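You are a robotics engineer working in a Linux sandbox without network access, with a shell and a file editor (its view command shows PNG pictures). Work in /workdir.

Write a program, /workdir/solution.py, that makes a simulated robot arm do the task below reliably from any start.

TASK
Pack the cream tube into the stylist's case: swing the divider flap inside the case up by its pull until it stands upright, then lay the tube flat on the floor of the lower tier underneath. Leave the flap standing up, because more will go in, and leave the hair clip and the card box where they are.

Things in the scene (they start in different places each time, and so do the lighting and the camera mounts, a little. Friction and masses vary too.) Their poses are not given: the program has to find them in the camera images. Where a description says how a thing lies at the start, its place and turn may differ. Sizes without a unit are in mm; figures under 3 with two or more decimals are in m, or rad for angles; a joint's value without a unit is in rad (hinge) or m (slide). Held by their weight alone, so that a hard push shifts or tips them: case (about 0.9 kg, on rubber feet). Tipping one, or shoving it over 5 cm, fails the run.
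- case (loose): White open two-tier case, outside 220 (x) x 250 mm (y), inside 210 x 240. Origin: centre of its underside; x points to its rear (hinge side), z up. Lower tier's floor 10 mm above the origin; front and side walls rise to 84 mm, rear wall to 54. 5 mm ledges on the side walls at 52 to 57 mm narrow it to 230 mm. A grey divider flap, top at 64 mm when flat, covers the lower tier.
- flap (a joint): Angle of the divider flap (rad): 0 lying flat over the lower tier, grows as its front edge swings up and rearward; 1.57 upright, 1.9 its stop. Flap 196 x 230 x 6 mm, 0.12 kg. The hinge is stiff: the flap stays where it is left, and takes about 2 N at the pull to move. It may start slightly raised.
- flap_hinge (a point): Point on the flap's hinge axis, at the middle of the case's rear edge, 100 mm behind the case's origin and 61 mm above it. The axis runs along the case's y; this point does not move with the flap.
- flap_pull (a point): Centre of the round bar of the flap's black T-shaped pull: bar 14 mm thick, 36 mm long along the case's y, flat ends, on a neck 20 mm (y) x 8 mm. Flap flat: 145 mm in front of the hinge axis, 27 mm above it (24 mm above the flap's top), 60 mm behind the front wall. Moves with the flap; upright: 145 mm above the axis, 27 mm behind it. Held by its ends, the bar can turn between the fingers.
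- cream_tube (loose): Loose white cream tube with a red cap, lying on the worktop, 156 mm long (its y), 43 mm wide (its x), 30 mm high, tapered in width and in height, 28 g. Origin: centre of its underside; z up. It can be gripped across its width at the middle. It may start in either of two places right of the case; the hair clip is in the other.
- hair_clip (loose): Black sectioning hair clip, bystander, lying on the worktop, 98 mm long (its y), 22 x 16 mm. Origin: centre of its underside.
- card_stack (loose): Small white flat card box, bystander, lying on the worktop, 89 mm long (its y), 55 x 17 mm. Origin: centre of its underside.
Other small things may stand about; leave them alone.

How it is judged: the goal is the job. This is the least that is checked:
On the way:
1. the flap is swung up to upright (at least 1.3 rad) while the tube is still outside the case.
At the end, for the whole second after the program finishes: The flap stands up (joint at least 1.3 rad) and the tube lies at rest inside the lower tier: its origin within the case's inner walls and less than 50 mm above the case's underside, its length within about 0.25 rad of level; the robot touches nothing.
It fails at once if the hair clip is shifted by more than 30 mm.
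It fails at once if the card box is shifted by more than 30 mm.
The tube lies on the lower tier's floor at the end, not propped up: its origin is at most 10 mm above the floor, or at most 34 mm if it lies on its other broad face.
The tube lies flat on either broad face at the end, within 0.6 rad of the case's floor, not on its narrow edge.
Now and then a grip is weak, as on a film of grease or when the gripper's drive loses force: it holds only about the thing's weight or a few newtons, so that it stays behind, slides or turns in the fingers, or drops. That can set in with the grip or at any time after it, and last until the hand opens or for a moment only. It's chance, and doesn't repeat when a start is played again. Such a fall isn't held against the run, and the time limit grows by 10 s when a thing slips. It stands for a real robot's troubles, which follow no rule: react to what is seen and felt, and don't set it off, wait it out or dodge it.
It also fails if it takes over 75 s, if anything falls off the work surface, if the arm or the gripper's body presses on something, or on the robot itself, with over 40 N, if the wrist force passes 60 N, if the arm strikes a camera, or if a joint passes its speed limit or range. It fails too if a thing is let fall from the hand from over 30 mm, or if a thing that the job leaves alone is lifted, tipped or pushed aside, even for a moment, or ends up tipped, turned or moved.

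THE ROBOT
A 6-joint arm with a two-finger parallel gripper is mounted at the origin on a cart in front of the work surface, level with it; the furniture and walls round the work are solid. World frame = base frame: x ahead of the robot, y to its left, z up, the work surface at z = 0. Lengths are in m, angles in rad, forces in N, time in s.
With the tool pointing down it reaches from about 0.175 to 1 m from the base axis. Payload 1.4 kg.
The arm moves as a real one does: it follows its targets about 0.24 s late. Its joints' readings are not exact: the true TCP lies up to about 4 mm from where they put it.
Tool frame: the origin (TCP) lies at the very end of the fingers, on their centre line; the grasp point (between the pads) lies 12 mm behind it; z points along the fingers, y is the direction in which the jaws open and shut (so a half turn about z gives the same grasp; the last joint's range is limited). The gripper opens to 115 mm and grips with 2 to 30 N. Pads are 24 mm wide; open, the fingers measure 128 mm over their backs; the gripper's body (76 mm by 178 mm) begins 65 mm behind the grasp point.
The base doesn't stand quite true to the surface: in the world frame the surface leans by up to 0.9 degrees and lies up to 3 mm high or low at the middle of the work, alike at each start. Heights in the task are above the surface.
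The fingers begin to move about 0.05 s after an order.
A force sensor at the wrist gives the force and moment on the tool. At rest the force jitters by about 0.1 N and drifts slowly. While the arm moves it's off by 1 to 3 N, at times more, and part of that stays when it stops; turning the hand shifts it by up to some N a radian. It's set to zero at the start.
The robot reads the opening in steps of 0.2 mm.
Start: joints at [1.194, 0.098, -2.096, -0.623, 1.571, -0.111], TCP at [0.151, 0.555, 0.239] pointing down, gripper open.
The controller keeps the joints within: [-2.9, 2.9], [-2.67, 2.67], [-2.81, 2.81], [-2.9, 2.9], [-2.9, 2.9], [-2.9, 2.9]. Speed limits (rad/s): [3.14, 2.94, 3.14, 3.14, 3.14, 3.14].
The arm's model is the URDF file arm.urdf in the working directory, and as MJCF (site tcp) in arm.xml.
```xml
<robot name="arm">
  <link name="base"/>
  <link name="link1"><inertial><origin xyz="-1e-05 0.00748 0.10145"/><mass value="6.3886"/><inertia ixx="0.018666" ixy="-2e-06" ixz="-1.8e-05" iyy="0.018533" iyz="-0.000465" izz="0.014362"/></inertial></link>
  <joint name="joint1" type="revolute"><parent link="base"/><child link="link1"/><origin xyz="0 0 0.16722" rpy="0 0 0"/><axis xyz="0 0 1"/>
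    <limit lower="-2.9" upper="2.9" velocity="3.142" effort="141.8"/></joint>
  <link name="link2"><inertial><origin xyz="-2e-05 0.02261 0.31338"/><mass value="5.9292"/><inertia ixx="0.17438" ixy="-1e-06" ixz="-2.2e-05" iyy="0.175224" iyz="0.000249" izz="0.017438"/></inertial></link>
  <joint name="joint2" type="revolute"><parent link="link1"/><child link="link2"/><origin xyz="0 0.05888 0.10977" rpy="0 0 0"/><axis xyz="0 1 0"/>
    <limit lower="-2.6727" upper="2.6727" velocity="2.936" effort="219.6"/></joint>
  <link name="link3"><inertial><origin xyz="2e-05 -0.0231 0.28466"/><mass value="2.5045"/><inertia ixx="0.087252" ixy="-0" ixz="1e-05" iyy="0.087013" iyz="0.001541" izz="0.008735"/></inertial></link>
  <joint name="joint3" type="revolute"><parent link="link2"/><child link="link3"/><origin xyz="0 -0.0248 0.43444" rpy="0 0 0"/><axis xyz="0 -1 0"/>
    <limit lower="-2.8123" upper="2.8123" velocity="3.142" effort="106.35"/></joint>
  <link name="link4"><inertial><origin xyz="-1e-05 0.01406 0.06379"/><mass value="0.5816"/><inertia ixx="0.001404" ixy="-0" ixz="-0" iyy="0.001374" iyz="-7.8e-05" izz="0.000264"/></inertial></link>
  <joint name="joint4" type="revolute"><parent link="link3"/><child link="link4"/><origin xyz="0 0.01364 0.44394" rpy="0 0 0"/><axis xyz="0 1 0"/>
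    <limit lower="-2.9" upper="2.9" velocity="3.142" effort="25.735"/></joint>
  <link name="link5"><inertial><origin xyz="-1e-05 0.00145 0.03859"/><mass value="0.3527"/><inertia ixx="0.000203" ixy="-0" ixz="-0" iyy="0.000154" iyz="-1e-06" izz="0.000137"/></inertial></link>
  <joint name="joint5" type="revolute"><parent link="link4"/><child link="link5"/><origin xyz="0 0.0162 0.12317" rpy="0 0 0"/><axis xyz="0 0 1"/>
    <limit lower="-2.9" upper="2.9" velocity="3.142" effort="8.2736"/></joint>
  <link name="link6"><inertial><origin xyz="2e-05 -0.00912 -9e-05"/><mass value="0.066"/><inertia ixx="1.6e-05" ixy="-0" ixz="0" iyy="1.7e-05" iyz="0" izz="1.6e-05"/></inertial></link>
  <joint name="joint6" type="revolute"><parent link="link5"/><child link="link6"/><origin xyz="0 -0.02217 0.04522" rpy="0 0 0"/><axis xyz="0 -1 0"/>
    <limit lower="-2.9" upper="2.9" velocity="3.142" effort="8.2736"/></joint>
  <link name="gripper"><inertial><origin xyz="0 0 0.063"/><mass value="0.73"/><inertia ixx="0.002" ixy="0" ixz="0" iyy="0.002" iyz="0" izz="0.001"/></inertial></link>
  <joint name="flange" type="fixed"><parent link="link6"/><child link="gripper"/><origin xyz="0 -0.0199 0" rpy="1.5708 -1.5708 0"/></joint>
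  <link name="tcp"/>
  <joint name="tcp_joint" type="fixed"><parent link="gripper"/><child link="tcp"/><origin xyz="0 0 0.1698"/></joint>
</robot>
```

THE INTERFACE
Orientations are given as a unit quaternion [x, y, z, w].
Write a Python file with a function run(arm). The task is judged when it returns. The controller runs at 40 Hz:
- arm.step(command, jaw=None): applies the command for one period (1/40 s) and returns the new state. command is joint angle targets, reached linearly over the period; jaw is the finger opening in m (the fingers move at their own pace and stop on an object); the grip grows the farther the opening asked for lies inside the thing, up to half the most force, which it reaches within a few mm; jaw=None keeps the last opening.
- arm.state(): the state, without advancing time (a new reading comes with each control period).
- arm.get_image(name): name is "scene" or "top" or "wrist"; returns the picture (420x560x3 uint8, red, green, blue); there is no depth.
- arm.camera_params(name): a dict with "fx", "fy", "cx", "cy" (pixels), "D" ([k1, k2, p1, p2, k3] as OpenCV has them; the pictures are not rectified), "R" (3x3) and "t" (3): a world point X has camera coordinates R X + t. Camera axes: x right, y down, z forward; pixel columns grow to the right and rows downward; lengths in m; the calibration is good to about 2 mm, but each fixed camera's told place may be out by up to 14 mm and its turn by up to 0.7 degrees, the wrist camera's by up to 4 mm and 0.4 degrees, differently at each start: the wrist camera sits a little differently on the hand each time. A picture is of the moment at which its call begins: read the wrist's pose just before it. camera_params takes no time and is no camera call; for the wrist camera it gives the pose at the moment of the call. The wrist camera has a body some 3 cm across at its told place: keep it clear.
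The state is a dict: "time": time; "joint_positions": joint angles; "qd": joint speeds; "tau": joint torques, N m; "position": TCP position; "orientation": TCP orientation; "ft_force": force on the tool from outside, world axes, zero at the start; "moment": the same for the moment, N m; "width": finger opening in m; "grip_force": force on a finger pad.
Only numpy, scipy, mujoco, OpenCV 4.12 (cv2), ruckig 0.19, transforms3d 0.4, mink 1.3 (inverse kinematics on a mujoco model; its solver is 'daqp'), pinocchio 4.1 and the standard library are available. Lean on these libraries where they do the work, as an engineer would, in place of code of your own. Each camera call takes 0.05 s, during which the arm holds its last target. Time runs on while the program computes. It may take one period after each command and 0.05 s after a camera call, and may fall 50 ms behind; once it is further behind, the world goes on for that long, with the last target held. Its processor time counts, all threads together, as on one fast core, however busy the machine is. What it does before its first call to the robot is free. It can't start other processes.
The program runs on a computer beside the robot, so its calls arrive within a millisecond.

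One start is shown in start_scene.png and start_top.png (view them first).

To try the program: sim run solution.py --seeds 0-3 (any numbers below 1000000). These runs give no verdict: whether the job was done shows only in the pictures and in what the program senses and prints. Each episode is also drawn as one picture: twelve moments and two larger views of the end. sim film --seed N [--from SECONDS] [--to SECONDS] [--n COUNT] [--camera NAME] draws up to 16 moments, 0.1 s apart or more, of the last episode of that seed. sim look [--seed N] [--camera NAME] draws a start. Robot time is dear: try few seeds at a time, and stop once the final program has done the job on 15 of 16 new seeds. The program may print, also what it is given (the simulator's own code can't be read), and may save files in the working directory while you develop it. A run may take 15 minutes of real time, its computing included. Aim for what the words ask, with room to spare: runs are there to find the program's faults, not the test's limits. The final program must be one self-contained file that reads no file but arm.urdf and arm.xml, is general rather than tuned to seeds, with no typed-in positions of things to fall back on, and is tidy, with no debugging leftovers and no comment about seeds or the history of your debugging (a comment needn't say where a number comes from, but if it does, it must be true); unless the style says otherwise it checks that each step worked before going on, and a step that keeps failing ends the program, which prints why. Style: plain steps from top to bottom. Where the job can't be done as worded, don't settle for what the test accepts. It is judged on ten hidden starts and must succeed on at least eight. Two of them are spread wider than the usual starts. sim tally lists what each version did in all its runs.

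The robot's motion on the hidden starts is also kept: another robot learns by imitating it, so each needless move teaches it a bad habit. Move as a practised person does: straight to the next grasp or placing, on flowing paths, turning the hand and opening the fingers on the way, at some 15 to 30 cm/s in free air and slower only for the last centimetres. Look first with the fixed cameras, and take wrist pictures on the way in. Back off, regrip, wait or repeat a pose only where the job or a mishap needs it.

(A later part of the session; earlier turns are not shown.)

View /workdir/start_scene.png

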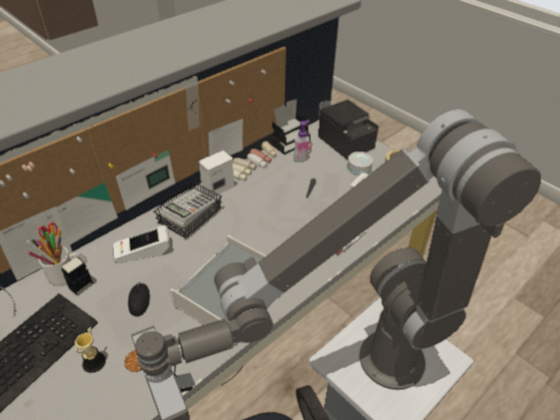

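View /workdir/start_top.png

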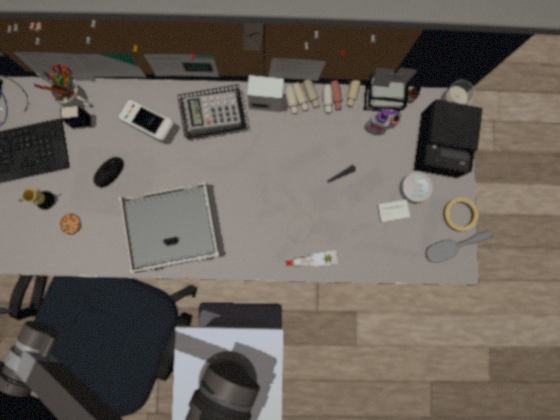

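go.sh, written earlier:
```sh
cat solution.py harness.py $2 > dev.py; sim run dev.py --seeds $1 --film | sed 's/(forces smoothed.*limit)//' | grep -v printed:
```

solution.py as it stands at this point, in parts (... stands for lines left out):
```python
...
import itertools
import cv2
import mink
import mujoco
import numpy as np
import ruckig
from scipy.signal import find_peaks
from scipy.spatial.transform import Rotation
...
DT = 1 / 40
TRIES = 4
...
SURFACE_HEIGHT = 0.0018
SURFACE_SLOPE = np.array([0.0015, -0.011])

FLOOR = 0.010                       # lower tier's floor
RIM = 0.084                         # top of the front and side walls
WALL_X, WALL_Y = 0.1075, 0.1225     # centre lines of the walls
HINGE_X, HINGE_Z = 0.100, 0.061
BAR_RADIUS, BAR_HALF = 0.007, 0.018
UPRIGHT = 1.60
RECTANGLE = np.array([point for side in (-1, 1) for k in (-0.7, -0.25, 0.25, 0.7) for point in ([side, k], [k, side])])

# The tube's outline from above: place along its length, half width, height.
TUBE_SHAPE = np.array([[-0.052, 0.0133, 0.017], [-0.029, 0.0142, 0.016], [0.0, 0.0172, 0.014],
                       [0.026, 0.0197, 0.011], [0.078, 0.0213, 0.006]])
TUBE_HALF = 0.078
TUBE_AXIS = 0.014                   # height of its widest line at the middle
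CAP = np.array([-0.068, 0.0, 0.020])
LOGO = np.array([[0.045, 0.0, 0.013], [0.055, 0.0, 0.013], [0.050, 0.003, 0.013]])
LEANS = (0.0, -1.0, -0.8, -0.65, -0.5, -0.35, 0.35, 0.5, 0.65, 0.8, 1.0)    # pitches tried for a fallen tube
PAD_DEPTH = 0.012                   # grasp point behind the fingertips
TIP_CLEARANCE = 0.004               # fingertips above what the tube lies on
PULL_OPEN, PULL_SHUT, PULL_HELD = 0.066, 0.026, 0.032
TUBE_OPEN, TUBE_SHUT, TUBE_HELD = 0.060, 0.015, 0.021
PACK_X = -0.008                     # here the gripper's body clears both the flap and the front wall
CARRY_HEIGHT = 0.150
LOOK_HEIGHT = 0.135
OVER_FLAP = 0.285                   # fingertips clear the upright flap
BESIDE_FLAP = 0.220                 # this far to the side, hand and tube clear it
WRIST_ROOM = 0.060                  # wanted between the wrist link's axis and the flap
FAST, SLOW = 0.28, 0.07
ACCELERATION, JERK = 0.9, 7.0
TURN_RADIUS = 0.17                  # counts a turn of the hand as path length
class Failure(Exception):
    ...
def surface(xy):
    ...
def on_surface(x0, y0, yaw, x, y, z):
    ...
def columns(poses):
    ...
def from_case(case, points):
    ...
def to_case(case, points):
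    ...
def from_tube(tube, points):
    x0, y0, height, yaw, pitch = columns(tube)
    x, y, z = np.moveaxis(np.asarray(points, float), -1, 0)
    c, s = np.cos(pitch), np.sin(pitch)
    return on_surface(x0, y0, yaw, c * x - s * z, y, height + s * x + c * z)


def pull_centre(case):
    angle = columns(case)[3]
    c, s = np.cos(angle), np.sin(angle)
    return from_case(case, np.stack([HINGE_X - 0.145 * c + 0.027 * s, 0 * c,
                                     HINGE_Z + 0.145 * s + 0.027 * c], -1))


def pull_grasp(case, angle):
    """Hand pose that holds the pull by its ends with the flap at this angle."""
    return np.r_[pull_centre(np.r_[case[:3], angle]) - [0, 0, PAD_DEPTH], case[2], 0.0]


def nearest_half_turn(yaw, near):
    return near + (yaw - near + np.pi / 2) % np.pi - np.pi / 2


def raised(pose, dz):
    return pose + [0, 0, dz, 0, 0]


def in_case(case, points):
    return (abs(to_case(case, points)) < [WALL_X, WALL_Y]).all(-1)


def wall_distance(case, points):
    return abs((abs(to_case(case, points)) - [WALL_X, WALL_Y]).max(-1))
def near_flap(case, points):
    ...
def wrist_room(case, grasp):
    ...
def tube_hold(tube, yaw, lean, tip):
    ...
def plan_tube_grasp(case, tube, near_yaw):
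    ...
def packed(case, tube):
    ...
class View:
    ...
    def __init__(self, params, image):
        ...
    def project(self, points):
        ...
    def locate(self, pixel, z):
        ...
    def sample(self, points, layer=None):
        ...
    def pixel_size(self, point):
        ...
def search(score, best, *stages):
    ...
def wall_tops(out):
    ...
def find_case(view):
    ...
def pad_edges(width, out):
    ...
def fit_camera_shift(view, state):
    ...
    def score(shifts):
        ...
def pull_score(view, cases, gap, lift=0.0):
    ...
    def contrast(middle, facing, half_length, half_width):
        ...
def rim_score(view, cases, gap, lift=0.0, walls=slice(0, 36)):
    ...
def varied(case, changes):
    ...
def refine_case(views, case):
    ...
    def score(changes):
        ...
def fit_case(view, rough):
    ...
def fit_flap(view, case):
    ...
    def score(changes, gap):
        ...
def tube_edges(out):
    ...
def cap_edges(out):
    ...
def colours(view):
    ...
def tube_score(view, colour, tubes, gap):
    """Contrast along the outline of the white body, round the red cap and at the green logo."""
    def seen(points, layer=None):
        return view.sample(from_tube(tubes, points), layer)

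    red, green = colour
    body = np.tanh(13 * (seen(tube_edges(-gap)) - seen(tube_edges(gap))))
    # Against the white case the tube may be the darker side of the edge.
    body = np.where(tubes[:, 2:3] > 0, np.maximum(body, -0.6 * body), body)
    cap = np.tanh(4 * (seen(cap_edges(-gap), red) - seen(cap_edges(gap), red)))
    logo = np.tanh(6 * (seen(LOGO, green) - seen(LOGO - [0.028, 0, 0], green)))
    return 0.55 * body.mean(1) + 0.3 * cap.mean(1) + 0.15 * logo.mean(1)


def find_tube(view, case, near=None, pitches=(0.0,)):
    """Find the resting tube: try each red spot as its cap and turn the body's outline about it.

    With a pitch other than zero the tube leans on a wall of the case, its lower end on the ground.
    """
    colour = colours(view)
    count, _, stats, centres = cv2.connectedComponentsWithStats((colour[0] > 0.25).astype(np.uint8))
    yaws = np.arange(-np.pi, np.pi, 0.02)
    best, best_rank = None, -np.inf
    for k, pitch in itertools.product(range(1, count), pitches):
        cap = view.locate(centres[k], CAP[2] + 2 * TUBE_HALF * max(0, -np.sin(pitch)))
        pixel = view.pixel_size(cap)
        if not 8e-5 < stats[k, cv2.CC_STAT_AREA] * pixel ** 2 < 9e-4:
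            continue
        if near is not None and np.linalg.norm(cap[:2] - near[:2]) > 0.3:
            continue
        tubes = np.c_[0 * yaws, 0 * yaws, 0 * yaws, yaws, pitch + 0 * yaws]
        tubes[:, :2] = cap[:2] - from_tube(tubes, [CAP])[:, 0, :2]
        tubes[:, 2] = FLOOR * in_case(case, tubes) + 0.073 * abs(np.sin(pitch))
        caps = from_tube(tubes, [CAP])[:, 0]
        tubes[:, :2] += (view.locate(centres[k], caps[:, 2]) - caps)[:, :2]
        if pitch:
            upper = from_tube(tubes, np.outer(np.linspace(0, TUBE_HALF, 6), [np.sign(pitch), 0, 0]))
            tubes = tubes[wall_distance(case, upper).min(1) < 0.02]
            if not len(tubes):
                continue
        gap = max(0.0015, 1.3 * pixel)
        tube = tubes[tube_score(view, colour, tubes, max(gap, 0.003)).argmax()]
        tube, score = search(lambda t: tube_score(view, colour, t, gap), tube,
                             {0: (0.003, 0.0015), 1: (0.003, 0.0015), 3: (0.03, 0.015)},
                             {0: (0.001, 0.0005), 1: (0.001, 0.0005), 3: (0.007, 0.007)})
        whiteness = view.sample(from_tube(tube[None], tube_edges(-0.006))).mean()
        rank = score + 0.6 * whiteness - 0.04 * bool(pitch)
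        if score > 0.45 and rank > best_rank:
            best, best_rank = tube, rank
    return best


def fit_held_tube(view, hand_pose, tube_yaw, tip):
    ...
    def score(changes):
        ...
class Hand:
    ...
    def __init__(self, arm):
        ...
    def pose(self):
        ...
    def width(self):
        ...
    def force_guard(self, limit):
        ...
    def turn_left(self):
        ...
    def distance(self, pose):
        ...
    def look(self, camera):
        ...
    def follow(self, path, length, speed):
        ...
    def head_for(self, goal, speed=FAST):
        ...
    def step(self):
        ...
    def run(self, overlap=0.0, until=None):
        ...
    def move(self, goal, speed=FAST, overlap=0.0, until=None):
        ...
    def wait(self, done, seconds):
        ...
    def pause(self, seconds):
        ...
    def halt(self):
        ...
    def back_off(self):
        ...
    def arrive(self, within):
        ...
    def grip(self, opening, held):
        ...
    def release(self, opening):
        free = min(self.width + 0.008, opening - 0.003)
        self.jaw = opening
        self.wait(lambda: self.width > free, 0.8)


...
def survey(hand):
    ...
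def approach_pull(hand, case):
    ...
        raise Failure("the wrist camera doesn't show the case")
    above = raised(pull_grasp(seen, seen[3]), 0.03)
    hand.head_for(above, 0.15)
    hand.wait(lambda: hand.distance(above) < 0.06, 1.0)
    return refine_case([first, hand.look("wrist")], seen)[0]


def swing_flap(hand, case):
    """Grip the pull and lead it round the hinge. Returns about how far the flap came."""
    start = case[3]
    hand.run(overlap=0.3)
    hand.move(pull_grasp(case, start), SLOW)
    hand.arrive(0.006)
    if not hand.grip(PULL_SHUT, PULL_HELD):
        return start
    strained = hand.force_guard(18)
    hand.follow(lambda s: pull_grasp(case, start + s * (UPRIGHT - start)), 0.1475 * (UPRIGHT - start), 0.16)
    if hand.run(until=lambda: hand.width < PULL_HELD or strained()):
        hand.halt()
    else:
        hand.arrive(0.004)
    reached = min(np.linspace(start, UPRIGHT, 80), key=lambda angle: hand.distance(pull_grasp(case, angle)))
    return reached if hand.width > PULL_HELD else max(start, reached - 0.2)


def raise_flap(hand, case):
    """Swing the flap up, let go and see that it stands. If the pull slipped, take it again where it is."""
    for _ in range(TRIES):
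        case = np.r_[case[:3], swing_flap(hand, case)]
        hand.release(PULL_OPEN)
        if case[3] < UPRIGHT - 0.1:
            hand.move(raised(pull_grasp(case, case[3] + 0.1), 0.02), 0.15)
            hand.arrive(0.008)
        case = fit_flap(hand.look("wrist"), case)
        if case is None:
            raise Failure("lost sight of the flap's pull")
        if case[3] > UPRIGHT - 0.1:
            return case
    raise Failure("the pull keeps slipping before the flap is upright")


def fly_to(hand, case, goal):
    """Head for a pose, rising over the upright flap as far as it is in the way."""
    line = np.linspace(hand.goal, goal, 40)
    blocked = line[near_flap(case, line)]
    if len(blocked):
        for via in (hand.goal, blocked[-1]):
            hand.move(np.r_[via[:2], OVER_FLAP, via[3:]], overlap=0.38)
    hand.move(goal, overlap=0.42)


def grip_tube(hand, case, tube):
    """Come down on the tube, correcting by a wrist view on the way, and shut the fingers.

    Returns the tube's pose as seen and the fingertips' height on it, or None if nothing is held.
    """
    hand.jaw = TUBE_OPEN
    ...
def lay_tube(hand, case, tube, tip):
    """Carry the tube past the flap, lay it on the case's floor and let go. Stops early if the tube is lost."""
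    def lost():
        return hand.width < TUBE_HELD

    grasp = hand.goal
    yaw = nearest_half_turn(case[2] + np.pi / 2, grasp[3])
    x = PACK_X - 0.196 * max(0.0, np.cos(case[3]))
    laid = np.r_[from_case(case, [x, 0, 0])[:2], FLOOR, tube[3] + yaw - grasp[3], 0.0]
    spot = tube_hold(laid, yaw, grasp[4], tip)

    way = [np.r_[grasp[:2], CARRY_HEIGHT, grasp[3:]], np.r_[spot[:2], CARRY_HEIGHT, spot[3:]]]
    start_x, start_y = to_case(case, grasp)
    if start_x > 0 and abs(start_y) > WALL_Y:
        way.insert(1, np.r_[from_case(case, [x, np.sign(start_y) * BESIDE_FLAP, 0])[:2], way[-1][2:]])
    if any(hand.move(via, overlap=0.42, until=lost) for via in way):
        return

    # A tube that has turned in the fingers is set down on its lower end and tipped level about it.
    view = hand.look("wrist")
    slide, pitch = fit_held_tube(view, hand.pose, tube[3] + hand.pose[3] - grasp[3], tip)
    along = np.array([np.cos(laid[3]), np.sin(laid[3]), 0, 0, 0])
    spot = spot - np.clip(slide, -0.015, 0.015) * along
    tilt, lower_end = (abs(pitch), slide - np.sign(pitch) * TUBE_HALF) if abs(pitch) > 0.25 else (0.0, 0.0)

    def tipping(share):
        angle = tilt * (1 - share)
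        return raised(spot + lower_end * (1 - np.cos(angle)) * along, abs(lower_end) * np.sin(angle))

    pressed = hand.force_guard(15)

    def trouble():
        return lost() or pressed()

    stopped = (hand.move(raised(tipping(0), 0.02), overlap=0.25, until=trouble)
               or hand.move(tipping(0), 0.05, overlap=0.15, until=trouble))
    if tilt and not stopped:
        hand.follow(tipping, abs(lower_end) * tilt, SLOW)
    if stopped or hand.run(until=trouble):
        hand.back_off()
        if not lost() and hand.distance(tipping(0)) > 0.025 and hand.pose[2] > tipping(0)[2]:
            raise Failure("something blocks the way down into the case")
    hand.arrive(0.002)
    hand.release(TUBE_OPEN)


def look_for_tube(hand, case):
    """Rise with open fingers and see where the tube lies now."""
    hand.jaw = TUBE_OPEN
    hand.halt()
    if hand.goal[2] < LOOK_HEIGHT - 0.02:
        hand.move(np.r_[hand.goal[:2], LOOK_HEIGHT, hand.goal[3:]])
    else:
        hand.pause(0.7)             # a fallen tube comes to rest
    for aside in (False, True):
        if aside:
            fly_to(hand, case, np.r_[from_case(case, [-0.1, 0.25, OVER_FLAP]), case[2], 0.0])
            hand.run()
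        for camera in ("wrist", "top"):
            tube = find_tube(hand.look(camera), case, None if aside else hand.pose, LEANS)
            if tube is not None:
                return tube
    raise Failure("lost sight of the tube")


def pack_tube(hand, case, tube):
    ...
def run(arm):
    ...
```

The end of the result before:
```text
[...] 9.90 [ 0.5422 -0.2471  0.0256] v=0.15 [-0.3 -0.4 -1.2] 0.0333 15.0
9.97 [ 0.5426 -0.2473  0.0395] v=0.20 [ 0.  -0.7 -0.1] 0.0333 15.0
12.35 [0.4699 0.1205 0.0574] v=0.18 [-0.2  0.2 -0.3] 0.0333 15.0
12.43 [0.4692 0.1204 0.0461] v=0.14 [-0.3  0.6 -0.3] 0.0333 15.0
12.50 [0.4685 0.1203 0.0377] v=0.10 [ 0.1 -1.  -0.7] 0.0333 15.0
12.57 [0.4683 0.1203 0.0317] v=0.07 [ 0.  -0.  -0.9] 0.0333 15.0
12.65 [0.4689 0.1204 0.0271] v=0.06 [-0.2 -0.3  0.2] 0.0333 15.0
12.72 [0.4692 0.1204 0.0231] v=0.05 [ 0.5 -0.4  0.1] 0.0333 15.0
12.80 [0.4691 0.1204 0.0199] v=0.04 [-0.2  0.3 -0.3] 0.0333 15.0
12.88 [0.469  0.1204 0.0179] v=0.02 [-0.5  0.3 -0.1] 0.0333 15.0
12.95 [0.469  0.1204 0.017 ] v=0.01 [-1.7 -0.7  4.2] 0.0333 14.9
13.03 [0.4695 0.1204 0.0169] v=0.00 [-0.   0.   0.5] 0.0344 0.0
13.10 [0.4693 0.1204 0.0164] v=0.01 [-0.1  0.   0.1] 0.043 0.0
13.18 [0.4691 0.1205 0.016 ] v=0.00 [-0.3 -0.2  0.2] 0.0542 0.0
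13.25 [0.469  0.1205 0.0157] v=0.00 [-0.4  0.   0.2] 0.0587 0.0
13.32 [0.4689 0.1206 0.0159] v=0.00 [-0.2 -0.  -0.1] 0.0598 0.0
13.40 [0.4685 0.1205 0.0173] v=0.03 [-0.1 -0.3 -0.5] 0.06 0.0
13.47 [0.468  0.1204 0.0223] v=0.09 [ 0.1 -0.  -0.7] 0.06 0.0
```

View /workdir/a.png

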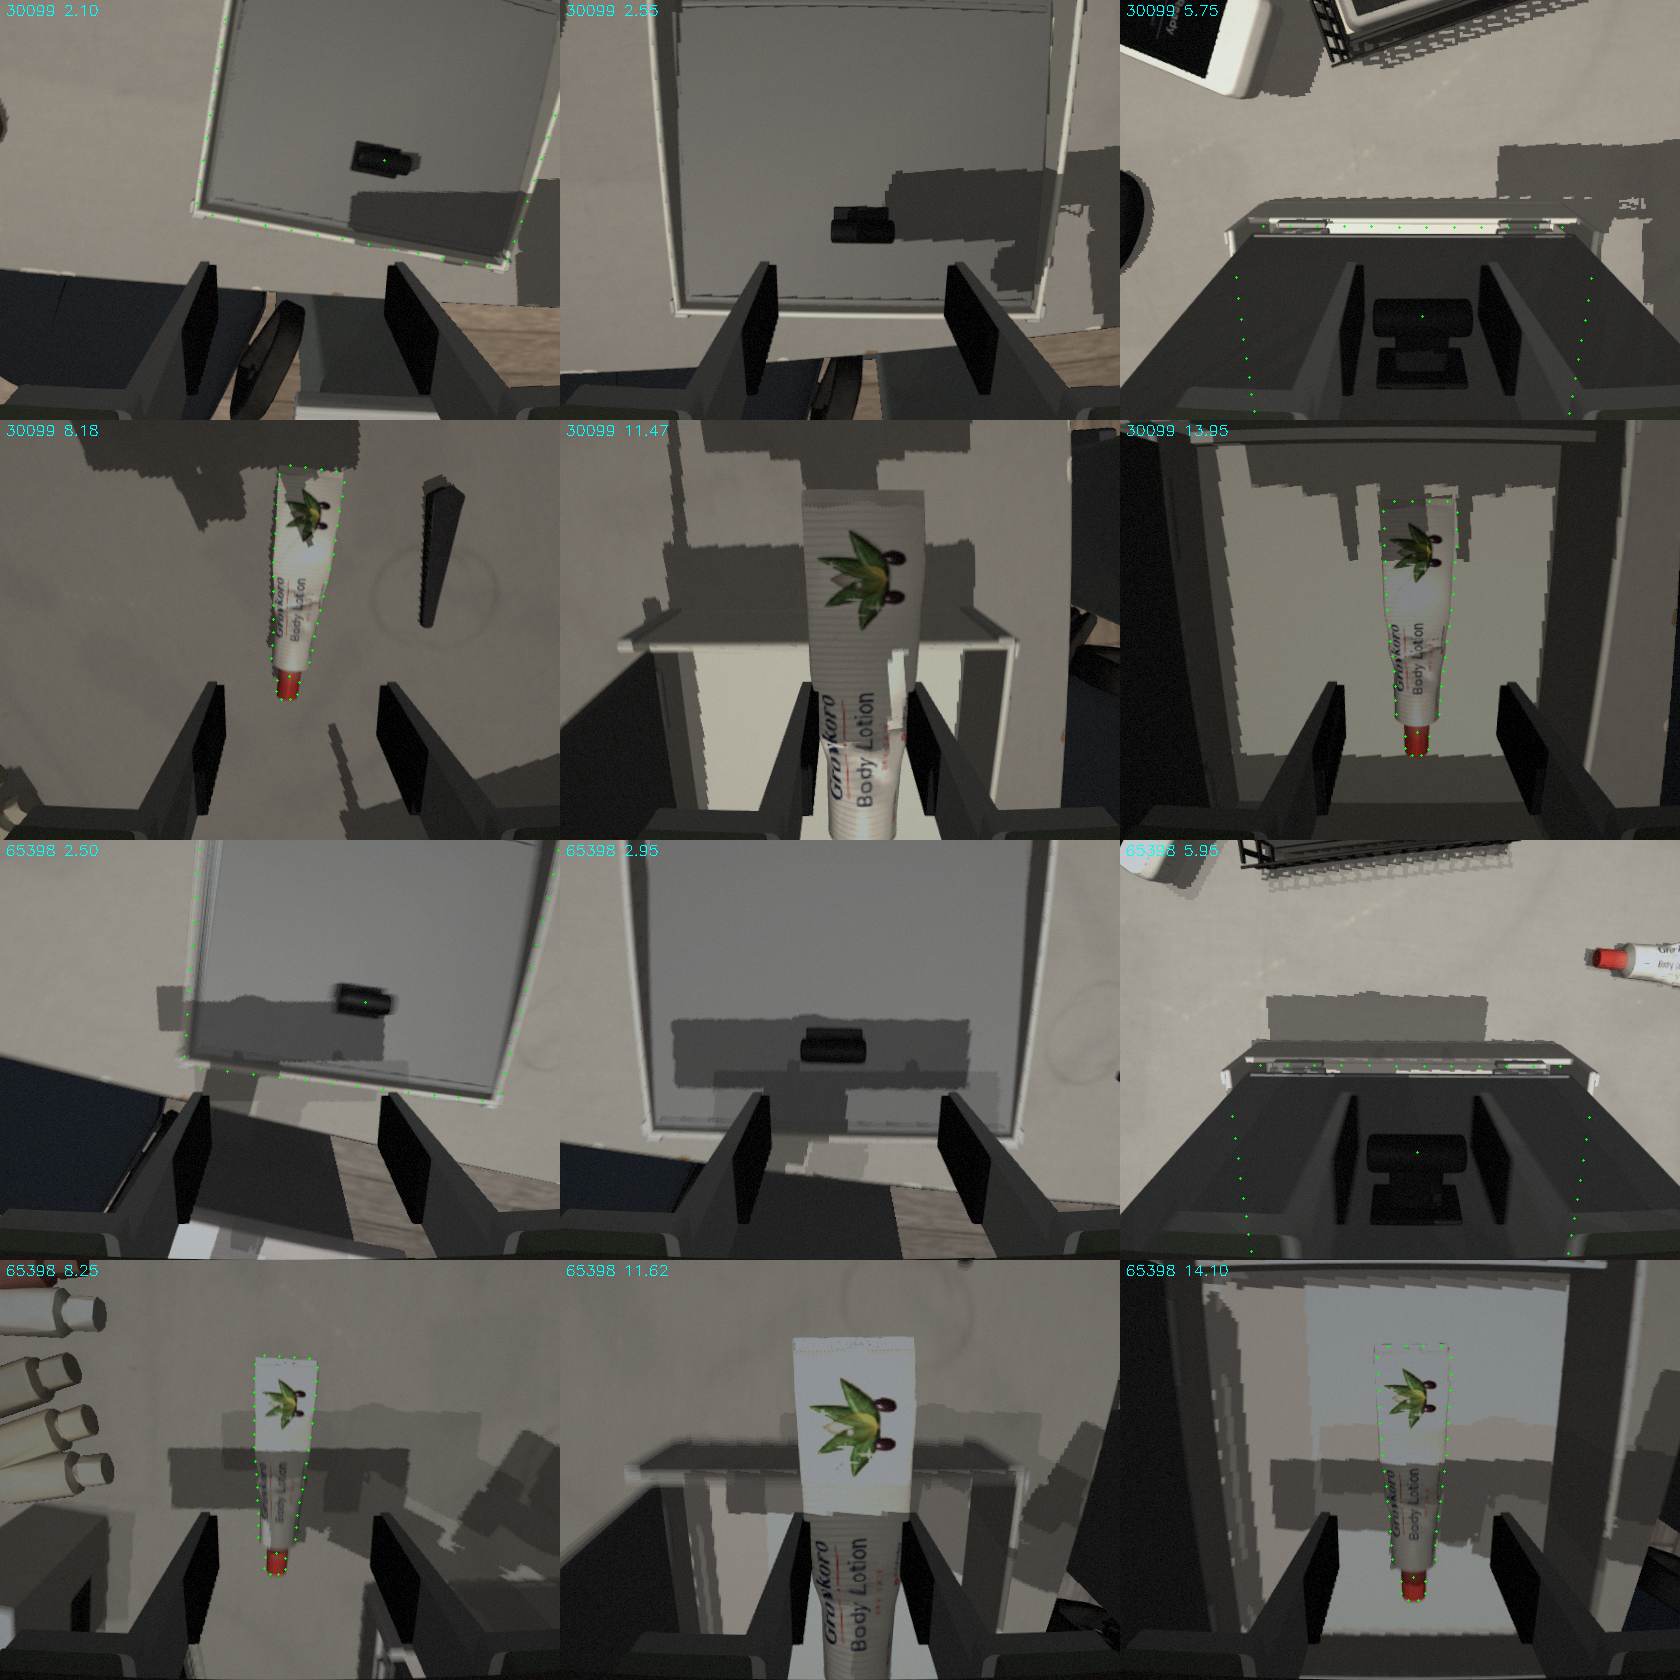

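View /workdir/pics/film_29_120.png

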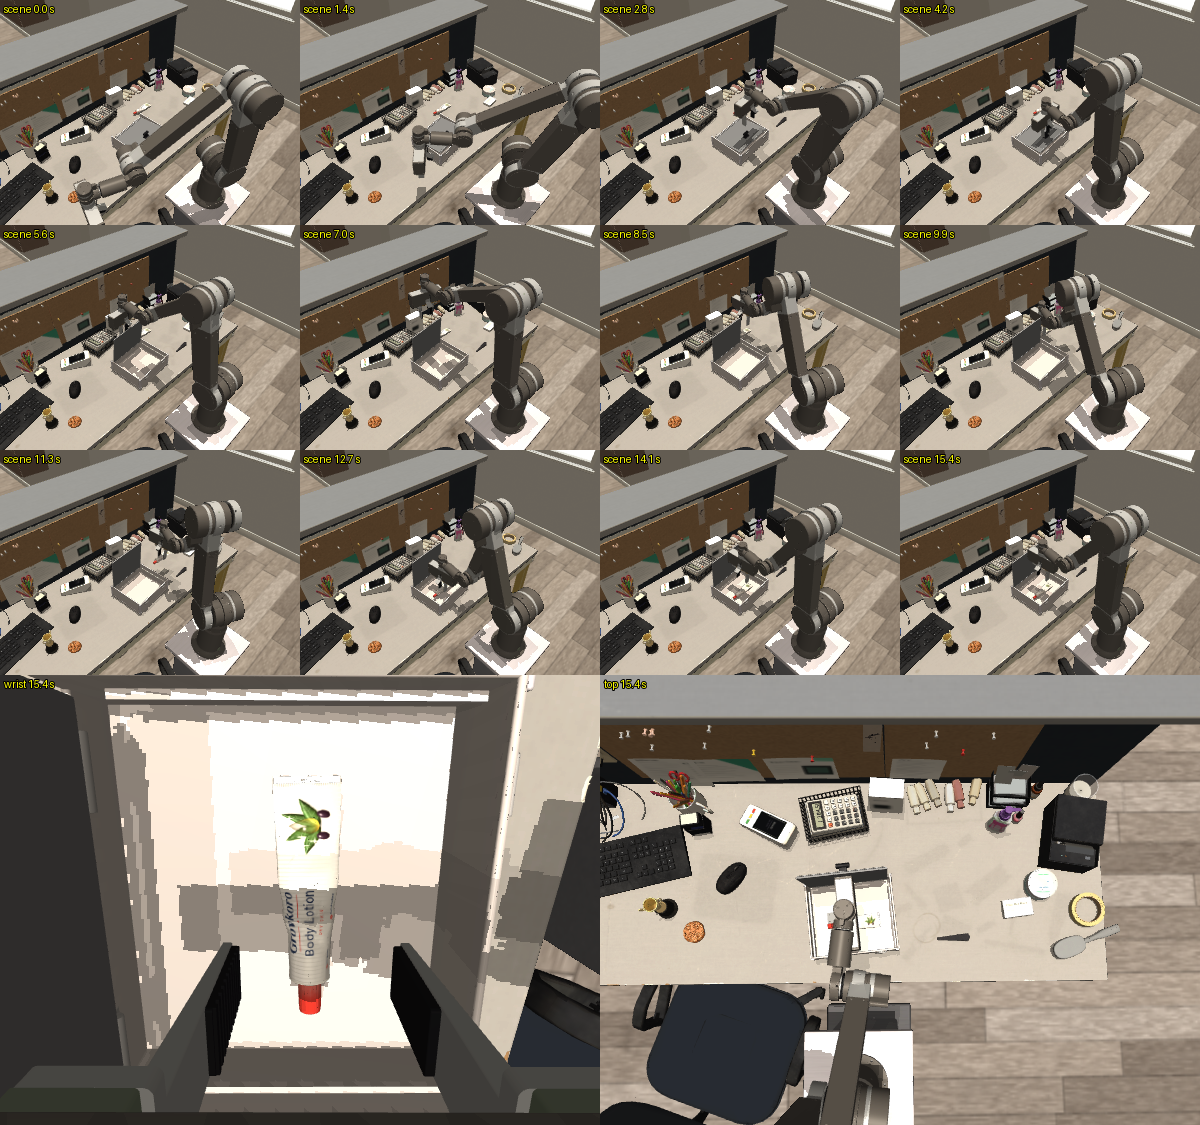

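```bash
cd /workdir; cat > sw.py <<'E'
import pickle,sys,glob,os,numpy as np,solution as S
np.set_printoptions(precision=1,suppress=True,linewidth=190)
for f in sorted(glob.glob('d/run_*'),key=os.path.getmtime)[-int(sys.argv[1]):]:
    D=pickle.load(open(f,'rb'));L=D['steps'];s=[x[2] for x in L if x[1]==S.PULL_SHUT];F=np.array([x['ft_force'] for x in s])
    t=[x[2] for x in L if x[1]==S.TUBE_SHUT and x[2]['grip_force']>0];G=np.array([x['ft_force'] for x in t])
    case=[c[3] for c in D['calls'] if c[0]=='fit_flap'][-1];Q=[];se=S.search
    def s2(*a):
        r=se(*a);Q.append((r[0][4],r[1]));return r
    S.search=s2;S.find_tube(S.View(*D['pics'][-1][1:3]),case,case,S.LEANS);S.search=se
    T=np.diff([x[2]['time'] for x in L])
    print(f[6:-4],'swing',F.min(0),F.max(0),'tube Fz',G[:,2].max().round(1),'w',np.array([t[3]['width'],t[-1]['width']])*1e3,'grip',round(min(x['grip_force'] for x in t[3:]),1),'final flat/lean %.2f %.2f'%(max([q for p,q in Q if p==0],default=0),max([q for p,q in Q if p],default=0)),'maxdt %.3f'%T.max())
E
python3 sw.py 4; python3 - <<'E'
s=open('solution.py').read()
def rep(a,b):
    global s
    assert a in s,a
    s=s.replace(a,b)
a=s.index('def swing_flap');b=s.index('def fly_to')
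s=s[:a]+'''def swing_flap(hand, case):
    """Grip the pull and lead it round the hinge. Returns how far the flap came, as felt."""
    start = case[3]
    hand.run(overlap=0.3)
    if hand.move(pull_grasp(case, start), SLOW, until=hand.force_guard(8)):
        hand.back_off()
        return start
    hand.arrive(0.008)
    if not hand.grip(PULL_SHUT, PULL_HELD):
        return start

    def arc(share):
        return (pull_grasp(case, start + share * (UPRIGHT - start), PULL_PIVOT)
                - pull_grasp(case, start, PULL_PIVOT) + pull_grasp(case, start))

    strained = hand.force_guard(20)
    hand.follow(arc, 0.15 * (UPRIGHT - start), 0.16)
    if hand.run(until=lambda: hand.width < PULL_HELD or strained()):
        hand.halt()
    else:
        hand.arrive(0.007)
    reached = start + (UPRIGHT - start) * min(np.linspace(0, 1, 60), key=lambda share: hand.distance(arc(share)))
    return reached if hand.width > PULL_HELD else max(start, reached - 0.2)


def raise_flap(hand, case):
    """Swing the flap up, let go and see that it stands. If the pull slipped, take it again where it is."""
    for _ in range(TRIES):
        case = np.r_[case[:3], swing_flap(hand, case)]
        hand.release(PULL_OPEN)
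        if case[3] > STANDING:
            hand.head_for(at_height(hand.goal, OVER_FLAP))
            hand.wait(lambda: hand.width > 0.048, 0.2)
        else:
            hand.move(raised(pull_grasp(case, case[3] + 0.1), 0.02), 0.15)
            hand.arrive(0.008)
        seen = fit_flap(hand.look("wrist"), case)
        case = case if seen is None else seen
        if case[3] > STANDING:
            return case
        hand.halt()
    raise Failure("the pull keeps slipping before the flap is upright")


'''+s[b:]
rep("def pull_centre(case):\n","def pull_centre(case, outward=0.0):\n")
rep('''np.stack([HINGE_X - 0.145 * c + 0.027 * s, 0 * c,
                                     HINGE_Z + 0.145 * s + 0.027 * c], -1))''','''np.stack([HINGE_X - reach * c + 0.027 * s, 0 * c,
                                     HINGE_Z + reach * s + 0.027 * c], -1))''')
rep("c, s = np.cos(angle), np.sin(angle)\n","c, s, reach = np.cos(angle), np.sin(angle), 0.145 + outward\n")
rep("def pull_grasp(case, angle):","def pull_grasp(case, angle, outward=0.0):")
rep("pull_centre(np.r_[case[:3], angle])","pull_centre(np.r_[case[:3], angle], outward)")
rep("UPRIGHT = 1.60\n","PULL_PIVOT = 0.004                  # the bar turns in the pads about a point this far outside its centre\nUPRIGHT, STANDING = 1.62, 1.50      # flap angle aimed for, and the least accepted\n")
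rep("def in_case","def at_height(pose, z):\n    return np.r_[pose[:2], z, pose[3:]]\n\n\ndef in_case")
rep("np.r_[via[:2], OVER_FLAP, via[3:]]","at_height(via, OVER_FLAP)")
rep("[np.r_[grasp[:2], CARRY_HEIGHT, grasp[3:]], np.r_[spot[:2], CARRY_HEIGHT, spot[3:]]]","[at_height(grasp, CARRY_HEIGHT), at_height(spot, CARRY_HEIGHT)]")
rep("np.r_[hand.goal[:2], LOOK_HEIGHT, hand.goal[3:]]","at_height(hand.goal, LOOK_HEIGHT)")
rep("self.width + 0.008","self.width + 0.003")
rep("0.55 * body.mean(1) + 0.3 * cap.mean(1) + 0.15 * logo.mean(1)","0.5 * body.mean(1) + 0.3 * cap.mean(1) + 0.2 * logo.mean(1)")
rep('''        whiteness = view.sample(from_tube(tube[None], tube_edges(-0.006))).mean()
        rank = score + 0.6 * whiteness - 0.04 * bool(pitch)
''','''        rank = score - 0.05 * bool(pitch)
        if near is None:            # among the desk's clutter, whiteness tells too
            rank += 0.6 * view.sample(from_tube(tube[None], tube_edges(-0.006))).mean()
''')
open('solution.py','w').write(s)
E
sh go.sh 106,111,113,151,177,133,128,171 | grep -Ev "shift|find_case|drawn"; python3 sw.py 8
```

```text
83759 swing [-7.  -5.8 -4.2] [ 2.8 -0.2 10.5] tube Fz 3.4 w [33.3 33.3] grip 15.0 final flat/lean 0.66 0.47 maxdt 0.075
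24388 swing [-5.7 -3.9 -4.3] [2.  2.  8.3] tube Fz 2.5 w [33.5 33.5] grip 15.0 final flat/lean 0.69 0.47 maxdt 0.075
30099 swing [-8.  -2.8 -3.3] [ 2.6  6.8 12.6] tube Fz 4.6 w [33.3 33.3] grip 14.9 final flat/lean 0.74 0.57 maxdt 0.075
65398 swing [-5.8 -0.9 -3.6] [2.9 1.2 8.4] tube Fz 2.7 w [34.2 34.2] grip 14.9 final flat/lean 0.65 0.54 maxdt 0.075
seed 106: ran (14.87 s)
  peaks : {'wrist_N': 5.45, 'joint_speed': 0.44}
     0.00 find_tube [ 0.4708 -0.2159  0.     -1.2686  0.    ] q=0.91 36ms
     2.20 refine_case (array([ 0.4875,  0.0978, -0.243 ,  0.047 ]), np.float32(1.1356194)) q=1.14 8ms
     2.20 fit_case [ 0.4875  0.0978 -0.243   0.047 ] q=1.14 36ms
     2.70 refine_case (array([ 0.4878,  0.0973, -0.24  ,  0.023 ]), np.float32(1.0735781)) q=1.07 16ms
     5.67 swing_flap 1.565864406779661 q=1.07 154ms
     5.85 fit_flap [ 0.4878  0.0973 -0.24    1.5709] q=0.41 4ms
     8.07 find_tube [ 0.4763 -0.2067  0.     -1.2466  0.    ] q=0.89 8ms
    11.10 fit_held_tube [-0.006  0.   ] q=0.62 20ms
    13.53 find_tube [ 0.4809  0.0974  0.01   -1.7996  0.    ] q=0.32 31ms
    Done: the flap stands upright and the tube lies in the case.
    id 14649
seed 111: ran (14.92 s)
  peaks : {'wrist_N': 6.37, 'joint_speed': 0.29}
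     0.00 find_tube [ 0.6008 -0.2199  0.     -1.7416  0.    ] q=0.95 31ms
     2.12 refine_case (array([0.4684, 0.1308, 0.104 , 0.169 ]), np.float32(0.95698947)) q=0.96 12ms
     2.12 fit_case [0.4684 0.1308 0.104  0.169 ] q=0.96 36ms
     2.58 refine_case (array([0.4684, 0.1308, 0.107 , 0.169 ]), np.float32(1.0251204)) q=1.03 16ms
     5.38 swing_flap 1.570813559322034 q=1.03 129ms
     5.55 fit_flap [0.4686 0.1293 0.107  1.5658] q=0.41 4ms
     7.88 find_tube [ 0.6045 -0.2008  0.     -1.7216  0.    ] q=0.93 10ms
    11.15 fit_held_tube [0.   0.05] q=0.66 20ms
    13.57 find_tube [ 0.4592  0.1293  0.01   -1.4666  0.    ] q=0.44 20ms
    Done: the flap stands upright and the tube lies in the case.
    id 48269
seed 113: ran (14.77 s)
  peaks : {'wrist_N': 5.83, 'joint_speed': 0.4}
     0.00 find_tube [ 0.5548 -0.164   0.     -1.7486  0.    ] q=0.85 31ms
     2.35 refine_case (array([0.5129, 0.0667, 0.065 , 0.105 ]), np.float32(1.1947834)) q=1.19 8ms
     2.35 fit_case [0.5129 0.0667 0.065  0.105 ] q=1.19 36ms
     2.83 refine_case (array([0.5125, 0.0666, 0.065 , 0.111 ]), np.float32(1.2334685)) q=1.23 12ms
     5.67 swing_flap 1.5688474576271187 q=1.23 148ms
     5.85 fit_flap [0.5125 0.0666 0.065  1.5738] q=0.46 4ms
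     8.22 find_tube [ 0.544  -0.1708  0.     -1.7496  0.    ] q=0.83 6ms
    11.03 fit_held_tube [0.   0.05] q=0.68 19ms
    13.43 find_tube [ 0.5024  0.0674  0.01   -1.5066  0.    ] q=0.62 24ms
    Done: the flap stands upright and the tube lies in the case.
    id 47916
seed 151: ran (15.87 s)
  peaks : {'wrist_N': 7.18, 'joint_speed': 0.28}
     0.00 find_tube [ 0.3731 -0.4305  0.     -2.0616  0.    ] q=0.93 36ms
     2.40 refine_case (array([0.4685, 0.0138, 0.123 , 0.128 ]), np.float32(0.91216534)) q=0.91 8ms
     2.40 fit_case [0.4685 0.0138 0.123  0.128 ] q=0.91 35ms
     2.88 refine_case (array([0.4689, 0.0139, 0.12  , 0.122 ]), np.float32(1.0831972)) q=1.08 15ms
     5.72 swing_flap 1.5946101694915256 q=1.08 145ms
     5.90 fit_flap [0.4691 0.0129 0.12   1.5596] q=0.44 3ms
     8.65 find_tube [ 0.3834 -0.4328  0.     -2.0616  0.    ] q=0.92 12ms
    12.10 fit_held_tube [ 0.003 -0.05 ] q=0.66 22ms
    14.53 find_tube [ 0.4583  0.0192  0.01   -1.4536  0.    ] q=0.37 22ms
    Done: the flap stands upright and the tube lies in the case.
    id 17120
seed 177: ran (15.27 s)
  peaks : {'wrist_N': 4.6, 'joint_speed': 0.22}
     0.00 find_tube [ 0.5854 -0.2882  0.     -1.4366  0.    ] q=0.91 28ms
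     2.45 refine_case (array([0.5496, 0.0655, 0.019 , 0.035 ]), np.float32(1.02299)) q=1.02 4ms
     2.45 fit_case [0.5496 0.0655 0.019  0.035 ] q=1.02 36ms
     2.95 refine_case (array([0.5496, 0.0655, 0.019 , 0.041 ]), np.float32(1.057987)) q=1.06 12ms
     5.85 swing_flap 1.5664745762711865 q=1.06 134ms
     6.03 fit_flap [0.5496 0.0655 0.019  1.5765] q=0.45 0ms
     8.38 find_tube [ 0.5765 -0.281   0.     -1.4336  0.    ] q=0.90 8ms
    11.50 fit_held_tube [0.   0.05] q=0.67 16ms
    13.93 find_tube [ 0.5425  0.0662  0.01   -1.5316  0.    ] q=0.43 23ms
    Done: the flap stands upright and the tube lies in the case.
    id 17371
seed 133: ran (15.0 s)
  peaks : {'wrist_N': 5.0, 'joint_speed': 0.26}
     0.00 find_tube [ 0.6464 -0.2091  0.     -1.6096  0.    ] q=0.88 20ms
     2.08 refine_case (array([0.4985, 0.1445, 0.049 , 0.123 ]), np.float32(1.1592901)) q=1.16 8ms
     2.08 fit_case [0.4985 0.1445 0.049  0.123 ] q=1.16 33ms
     2.55 refine_case (array([0.4986, 0.144 , 0.043 , 0.135 ]), np.float32(1.192462)) q=1.19 12ms
     5.38 swing_flap 1.5696610169491527 q=1.19 115ms
     5.55 fit_flap [0.4986 0.144  0.043  1.5697] q=0.46 4ms
     7.88 find_tube [ 0.6385 -0.215   0.     -1.5986  0.    ] q=0.90 11ms
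    11.22 fit_held_tube [0. 0.] q=0.68 16ms
    13.65 find_tube [ 0.4901  0.1479  0.01   -1.5266  0.    ] q=0.40 24ms
    Done: the flap stands upright and the tube lies in the case.
    id 52025
seed 128: ran (15.02 s)
  peaks : {'wrist_N': 4.61, 'joint_speed': 0.29}
     0.00 find_tube [ 0.5663 -0.2453  0.     -1.1546  0.    ] q=0.91 36ms
     2.30 refine_case (array([ 0.4717,  0.0501, -0.061 ,  0.041 ]), np.float32(0.8511956)) q=0.85 4ms
     2.30 fit_case [ 0.4717  0.0501 -0.061   0.041 ] q=0.85 32ms
     2.80 refine_case (array([ 0.4721,  0.0495, -0.058 ,  0.035 ]), np.float32(0.9230607)) q=0.92 12ms
     5.75 swing_flap 1.5931355932203393 q=0.92 127ms
     5.92 fit_flap [ 0.4721  0.05   -0.058   1.5731] q=0.47 3ms
     8.10 find_tube [ 0.5693 -0.2466  0.     -1.1736  0.    ] q=0.80 8ms
    11.25 fit_held_tube [ 0.   -0.05] q=0.65 19ms
    13.68 find_tube [ 0.4642  0.0518  0.01   -1.6266  0.    ] q=0.63 20ms
    Done: the flap stands upright and the tube lies in the case.
    id 29380
seed 171: ran (15.37 s)
  peaks : {'wrist_N': 5.44, 'joint_speed': 0.42}
     0.00 find_tube [ 0.5302 -0.3415  0.     -1.0216  0.    ] q=0.88 23ms
     2.42 refine_case (array([ 0.549 ,  0.0588, -0.129 ,  0.175 ]), np.float32(1.2780931)) q=1.28 8ms
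     2.42 fit_case [ 0.549   0.0588 -0.129   0.175 ] q=1.28 32ms
     2.85 refine_case (array([ 0.5485,  0.0583, -0.135 ,  0.169 ]), np.float32(1.229881)) q=1.23 14ms
     5.67 swing_flap 1.570813559322034 q=1.23 109ms
     5.85 fit_flap [ 0.5486  0.0588 -0.135   1.5858] q=0.45 3ms
     8.28 find_tube [ 0.5319 -0.3427  0.     -1.0286  0.    ] q=0.88 6ms
    11.60 fit_held_tube [0. 0.] q=0.69 20ms
    14.03 find_tube [ 0.5422  0.0617  0.01   -1.7086  0.    ] q=0.51 24ms
    Done: the flap stands upright and the tube lies in the case.
    id 48883
8 run
48269 swing [-4.3 -4.1 -4. ] [2.4 0.2 6. ] tube Fz 3.4 w [33.5 33.5] grip 15.0 final flat/lean 0.74 0.51 maxdt 0.075
47916 swing [-6.6 -0.8 -4.3] [2.7 6.4 2.3] tube Fz 4.4 w [34.2 34.2] grip 15.0 final flat/lean 0.72 0.63 maxdt 0.075
17120 swing [-6.7 -5.  -4.1] [2.7 0.4 6.2] tube Fz 5.5 w [33.5 33.5] grip 15.0 final flat/lean 0.75 0.47 maxdt 0.075
14649 swing [-5.1 -6.8 -5.1] [ 3.2 -0.   1.7] tube Fz 5.7 w [33.7 33.7] grip 15.0 final flat/lean 0.69 0.48 maxdt 0.075
17371 swing [-5.8 -1.6 -4.7] [3.3 1.5 2.6] tube Fz 3.0 w [33.9 33.9] grip 15.0 final flat/lean 0.70 0.51 maxdt 0.075
29380 swing [-3.6 -2.9 -4.3] [2.6 1.  5. ] tube Fz 3.2 w [34. 34.] grip 14.9 final flat/lean 0.73 0.63 maxdt 0.075
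48883 swing [-4.9 -6.  -6.7] [2.1 0.1 1.1] tube Fz 3.6 w [34.2 34.2] grip 14.9 final flat/lean 0.81 0.63 maxdt 0.075
52025 swing [-5.4 -1.9 -4.4] [2.9 2.7 1.8] tube Fz 3.9 w [34. 34.] grip 15.0 final flat/lean 0.75 0.54 maxdt 0.075
```

```bash
cd /workdir; mk(){ cat > f_$1.py <<E
_T=[None]
def _fault(s,jaw):
    if _T[0] is None and jaw==$2 and s['grip_force']>10: _T[0]=s['time']
    if _T[0] and $3<=s['time']-_T[0]<$3+$4 and jaw==$2: return $5
    return jaw
E
}
mk a PULL_SHUT 0.1 0.4 0.04; mk b PULL_SHUT 0.9 0.25 0.04; mk c PULL_SHUT 0.7 0.075 0.04; mk d TUBE_SHUT 0.1 0.5 0.04; mk e TUBE_SHUT 1.3 0.3 0.04;  mk f PULL_SHUT 1.55 0.3 0.04
for x in "20 a" "21 b" "22 c" "23 d" "24 e" "25 f"; do set -- $x; echo == $2; sh go.sh $1 f_$2.py | grep -Ev "shift|find_case|refine|1 run"; done
```

```text
== a
seed 20: ran (17.9 s)
  peaks : {'wrist_N': 7.23, 'joint_speed': 0.22}
     0.00 find_tube [ 0.6337 -0.2799  0.     -1.5616  0.    ] q=0.94 28ms
     2.35 fit_case [0.5554 0.1056 0.022  0.094 ] q=1.11 32ms
     4.47 swing_flap 0.20915254237288133 q=1.14 53ms
     5.17 fit_flap [0.5563 0.1061 0.022  0.1142] q=0.53 8ms
     8.25 swing_flap 1.5689543234702672 q=0.53 120ms
     8.43 fit_flap [0.5563 0.1071 0.022  1.554 ] q=0.33 3ms
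    10.82 find_tube [ 0.6391 -0.2614  0.     -1.5736  0.    ] q=0.93 12ms
    14.12 fit_held_tube [0.003 0.05 ] q=0.65 16ms
    16.55 find_tube [ 0.545   0.1136  0.01   -1.5346  0.    ] q=0.45 24ms
    Done: the flap stands upright and the tube lies in the case.
    id 38431
seed 20 drawn, picture: /workdir/pics/film_38_20.png
== b
seed 21: ran (17.37 s)
  peaks : {'wrist_N': 6.97, 'joint_speed': 0.33}
     0.00 find_tube [ 0.4268 -0.1888  0.     -1.6566  0.    ] q=0.85 28ms
     2.30 fit_case [0.4805 0.0644 0.258  0.152 ] q=1.14 32ms
     5.08 swing_flap 0.9472542372881356 q=1.24 80ms
     5.90 fit_flap [0.4804 0.0634 0.255  0.7823] q=0.49 4ms
     8.40 swing_flap 1.5774027578282104 q=0.49 99ms
     8.57 fit_flap [0.4808 0.0619 0.255  1.5774] q=0.43 2ms
    10.82 find_tube [ 0.4178 -0.2003  0.     -1.6496  0.    ] q=0.81 8ms
    13.62 fit_held_tube [0. 0.] q=0.67 15ms
    16.02 find_tube [ 0.4719  0.0615  0.01   -1.3066  0.    ] q=0.47 23ms
    Done: the flap stands upright and the tube lies in the case.
    id 66339
seed 21 drawn, picture: /workdir/pics/film_39_21.png
== c
seed 22: ran (18.15 s)
  peaks : {'wrist_N': 7.34, 'joint_speed': 0.3}
     0.00 find_tube [ 0.5322 -0.3895  0.     -2.1966  0.    ] q=0.82 32ms
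     2.55 fit_case [0.5525 0.0313 0.101  0.111 ] q=1.20 35ms
     4.97 swing_flap 0.5248305084745764 q=1.25 88ms
     5.75 fit_flap [0.5535 0.0314 0.098  0.5048] q=0.60 10ms
     8.30 swing_flap 1.5821976443550705 q=0.60 91ms
     8.47 fit_flap [0.5536 0.0299 0.098  1.5822] q=0.50 3ms
    11.07 find_tube [ 0.5429 -0.3804  0.     -2.2046  0.    ] q=0.84 10ms
    14.40 fit_held_tube [0. 0.] q=0.69 18ms
    16.80 find_tube [ 0.5453  0.0292  0.01   -1.4736  0.    ] q=0.50 20ms
    Done: the flap stands upright and the tube lies in the case.
    id 83672
seed 22 drawn, picture: /workdir/pics/film_40_22.png
== d
seed 23: ran (18.7 s)
  peaks : {'wrist_N': 6.17, 'joint_speed': 0.26}
     0.00 find_tube [ 0.566  -0.258   0.     -1.5816  0.    ] q=0.90 32ms
     1.85 fit_case [0.4459 0.2109 0.289  0.122 ] q=1.14 36ms
     5.17 swing_flap 1.5690169491525425 q=1.24 146ms
     5.35 fit_flap [0.447  0.2086 0.286  1.559 ] q=0.49 0ms
     8.07 find_tube [ 0.5687 -0.2456  0.     -1.5736  0.    ] q=0.89 8ms
    10.93 find_tube [ 0.569  -0.2458  0.     -1.5766  0.    ] q=0.88 12ms
    11.32 find_tube [ 0.5679 -0.2461  0.     -1.5766  0.    ] q=0.88 4ms
    14.93 fit_held_tube [0.   0.05] q=0.68 19ms
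    17.35 find_tube [ 0.4361  0.2104  0.01   -1.2816  0.    ] q=0.41 24ms
    Done: the flap stands upright and the tube lies in the case.
    id 10367
seed 23 drawn, picture: /workdir/pics/film_41_23.png
== e
seed 24: ran (20.2 s)
  peaks : {'wrist_N': 5.47, 'joint_speed': 0.23}
     0.00 find_tube [ 0.4615 -0.4071  0.     -1.3966  0.    ] q=0.66 20ms
     2.48 fit_case [ 0.5506  0.0169 -0.059   0.105 ] q=1.05 32ms
     5.88 swing_flap 1.5680338983050848 q=1.13 123ms
     6.05 fit_flap [ 0.5509  0.0149 -0.062   1.583 ] q=0.55 3ms
     8.68 find_tube [ 0.4758 -0.4276  0.     -1.3896  0.    ] q=0.80 4ms
    12.57 find_tube None q=0.31 20ms
    12.57 find_tube [ 0.4712 -0.252   0.     -1.6766  0.    ] q=0.38 24ms
    13.50 find_tube [ 0.4851 -0.2754  0.     -1.6766  0.    ] q=0.77 4ms
    16.43 fit_held_tube [ 0.   -0.25] q=0.65 16ms
    18.85 find_tube [ 0.5434  0.0209  0.01   -1.6386  0.    ] q=0.59 24ms
    Done: the flap stands upright and the tube lies in the case.
    id 75173
seed 24 drawn, picture: /workdir/pics/film_42_24.png
== f
seed 25: ran (17.27 s)
  peaks : {'wrist_N': 8.89, 'joint_speed': 0.28}
     0.00 find_tube [ 0.4278 -0.2229  0.     -1.8286  0.    ] q=0.90 32ms
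     2.45 fit_case [ 0.5626  0.054  -0.068   0.012 ] q=1.16 32ms
     5.95 swing_flap 1.5927457627118646 q=1.13 102ms
     6.15 fit_flap [ 0.5627  0.0545 -0.071   1.3277] q=0.39 4ms
     8.07 swing_flap 1.58532576845734 q=0.39 48ms
     8.25 fit_flap [ 0.5626  0.054  -0.071   1.5903] q=0.45 3ms
    10.60 find_tube [ 0.4436 -0.217   0.     -1.8336  0.    ] q=0.95 8ms
    13.50 fit_held_tube [0.  0.1] q=0.69 19ms
    15.93 find_tube [ 0.556   0.0551  0.01   -1.6146  0.    ] q=0.40 24ms
    Done: the flap stands upright and the tube lies in the case.
    id 41034
seed 25 drawn, picture: /workdir/pics/film_43_25.png
```

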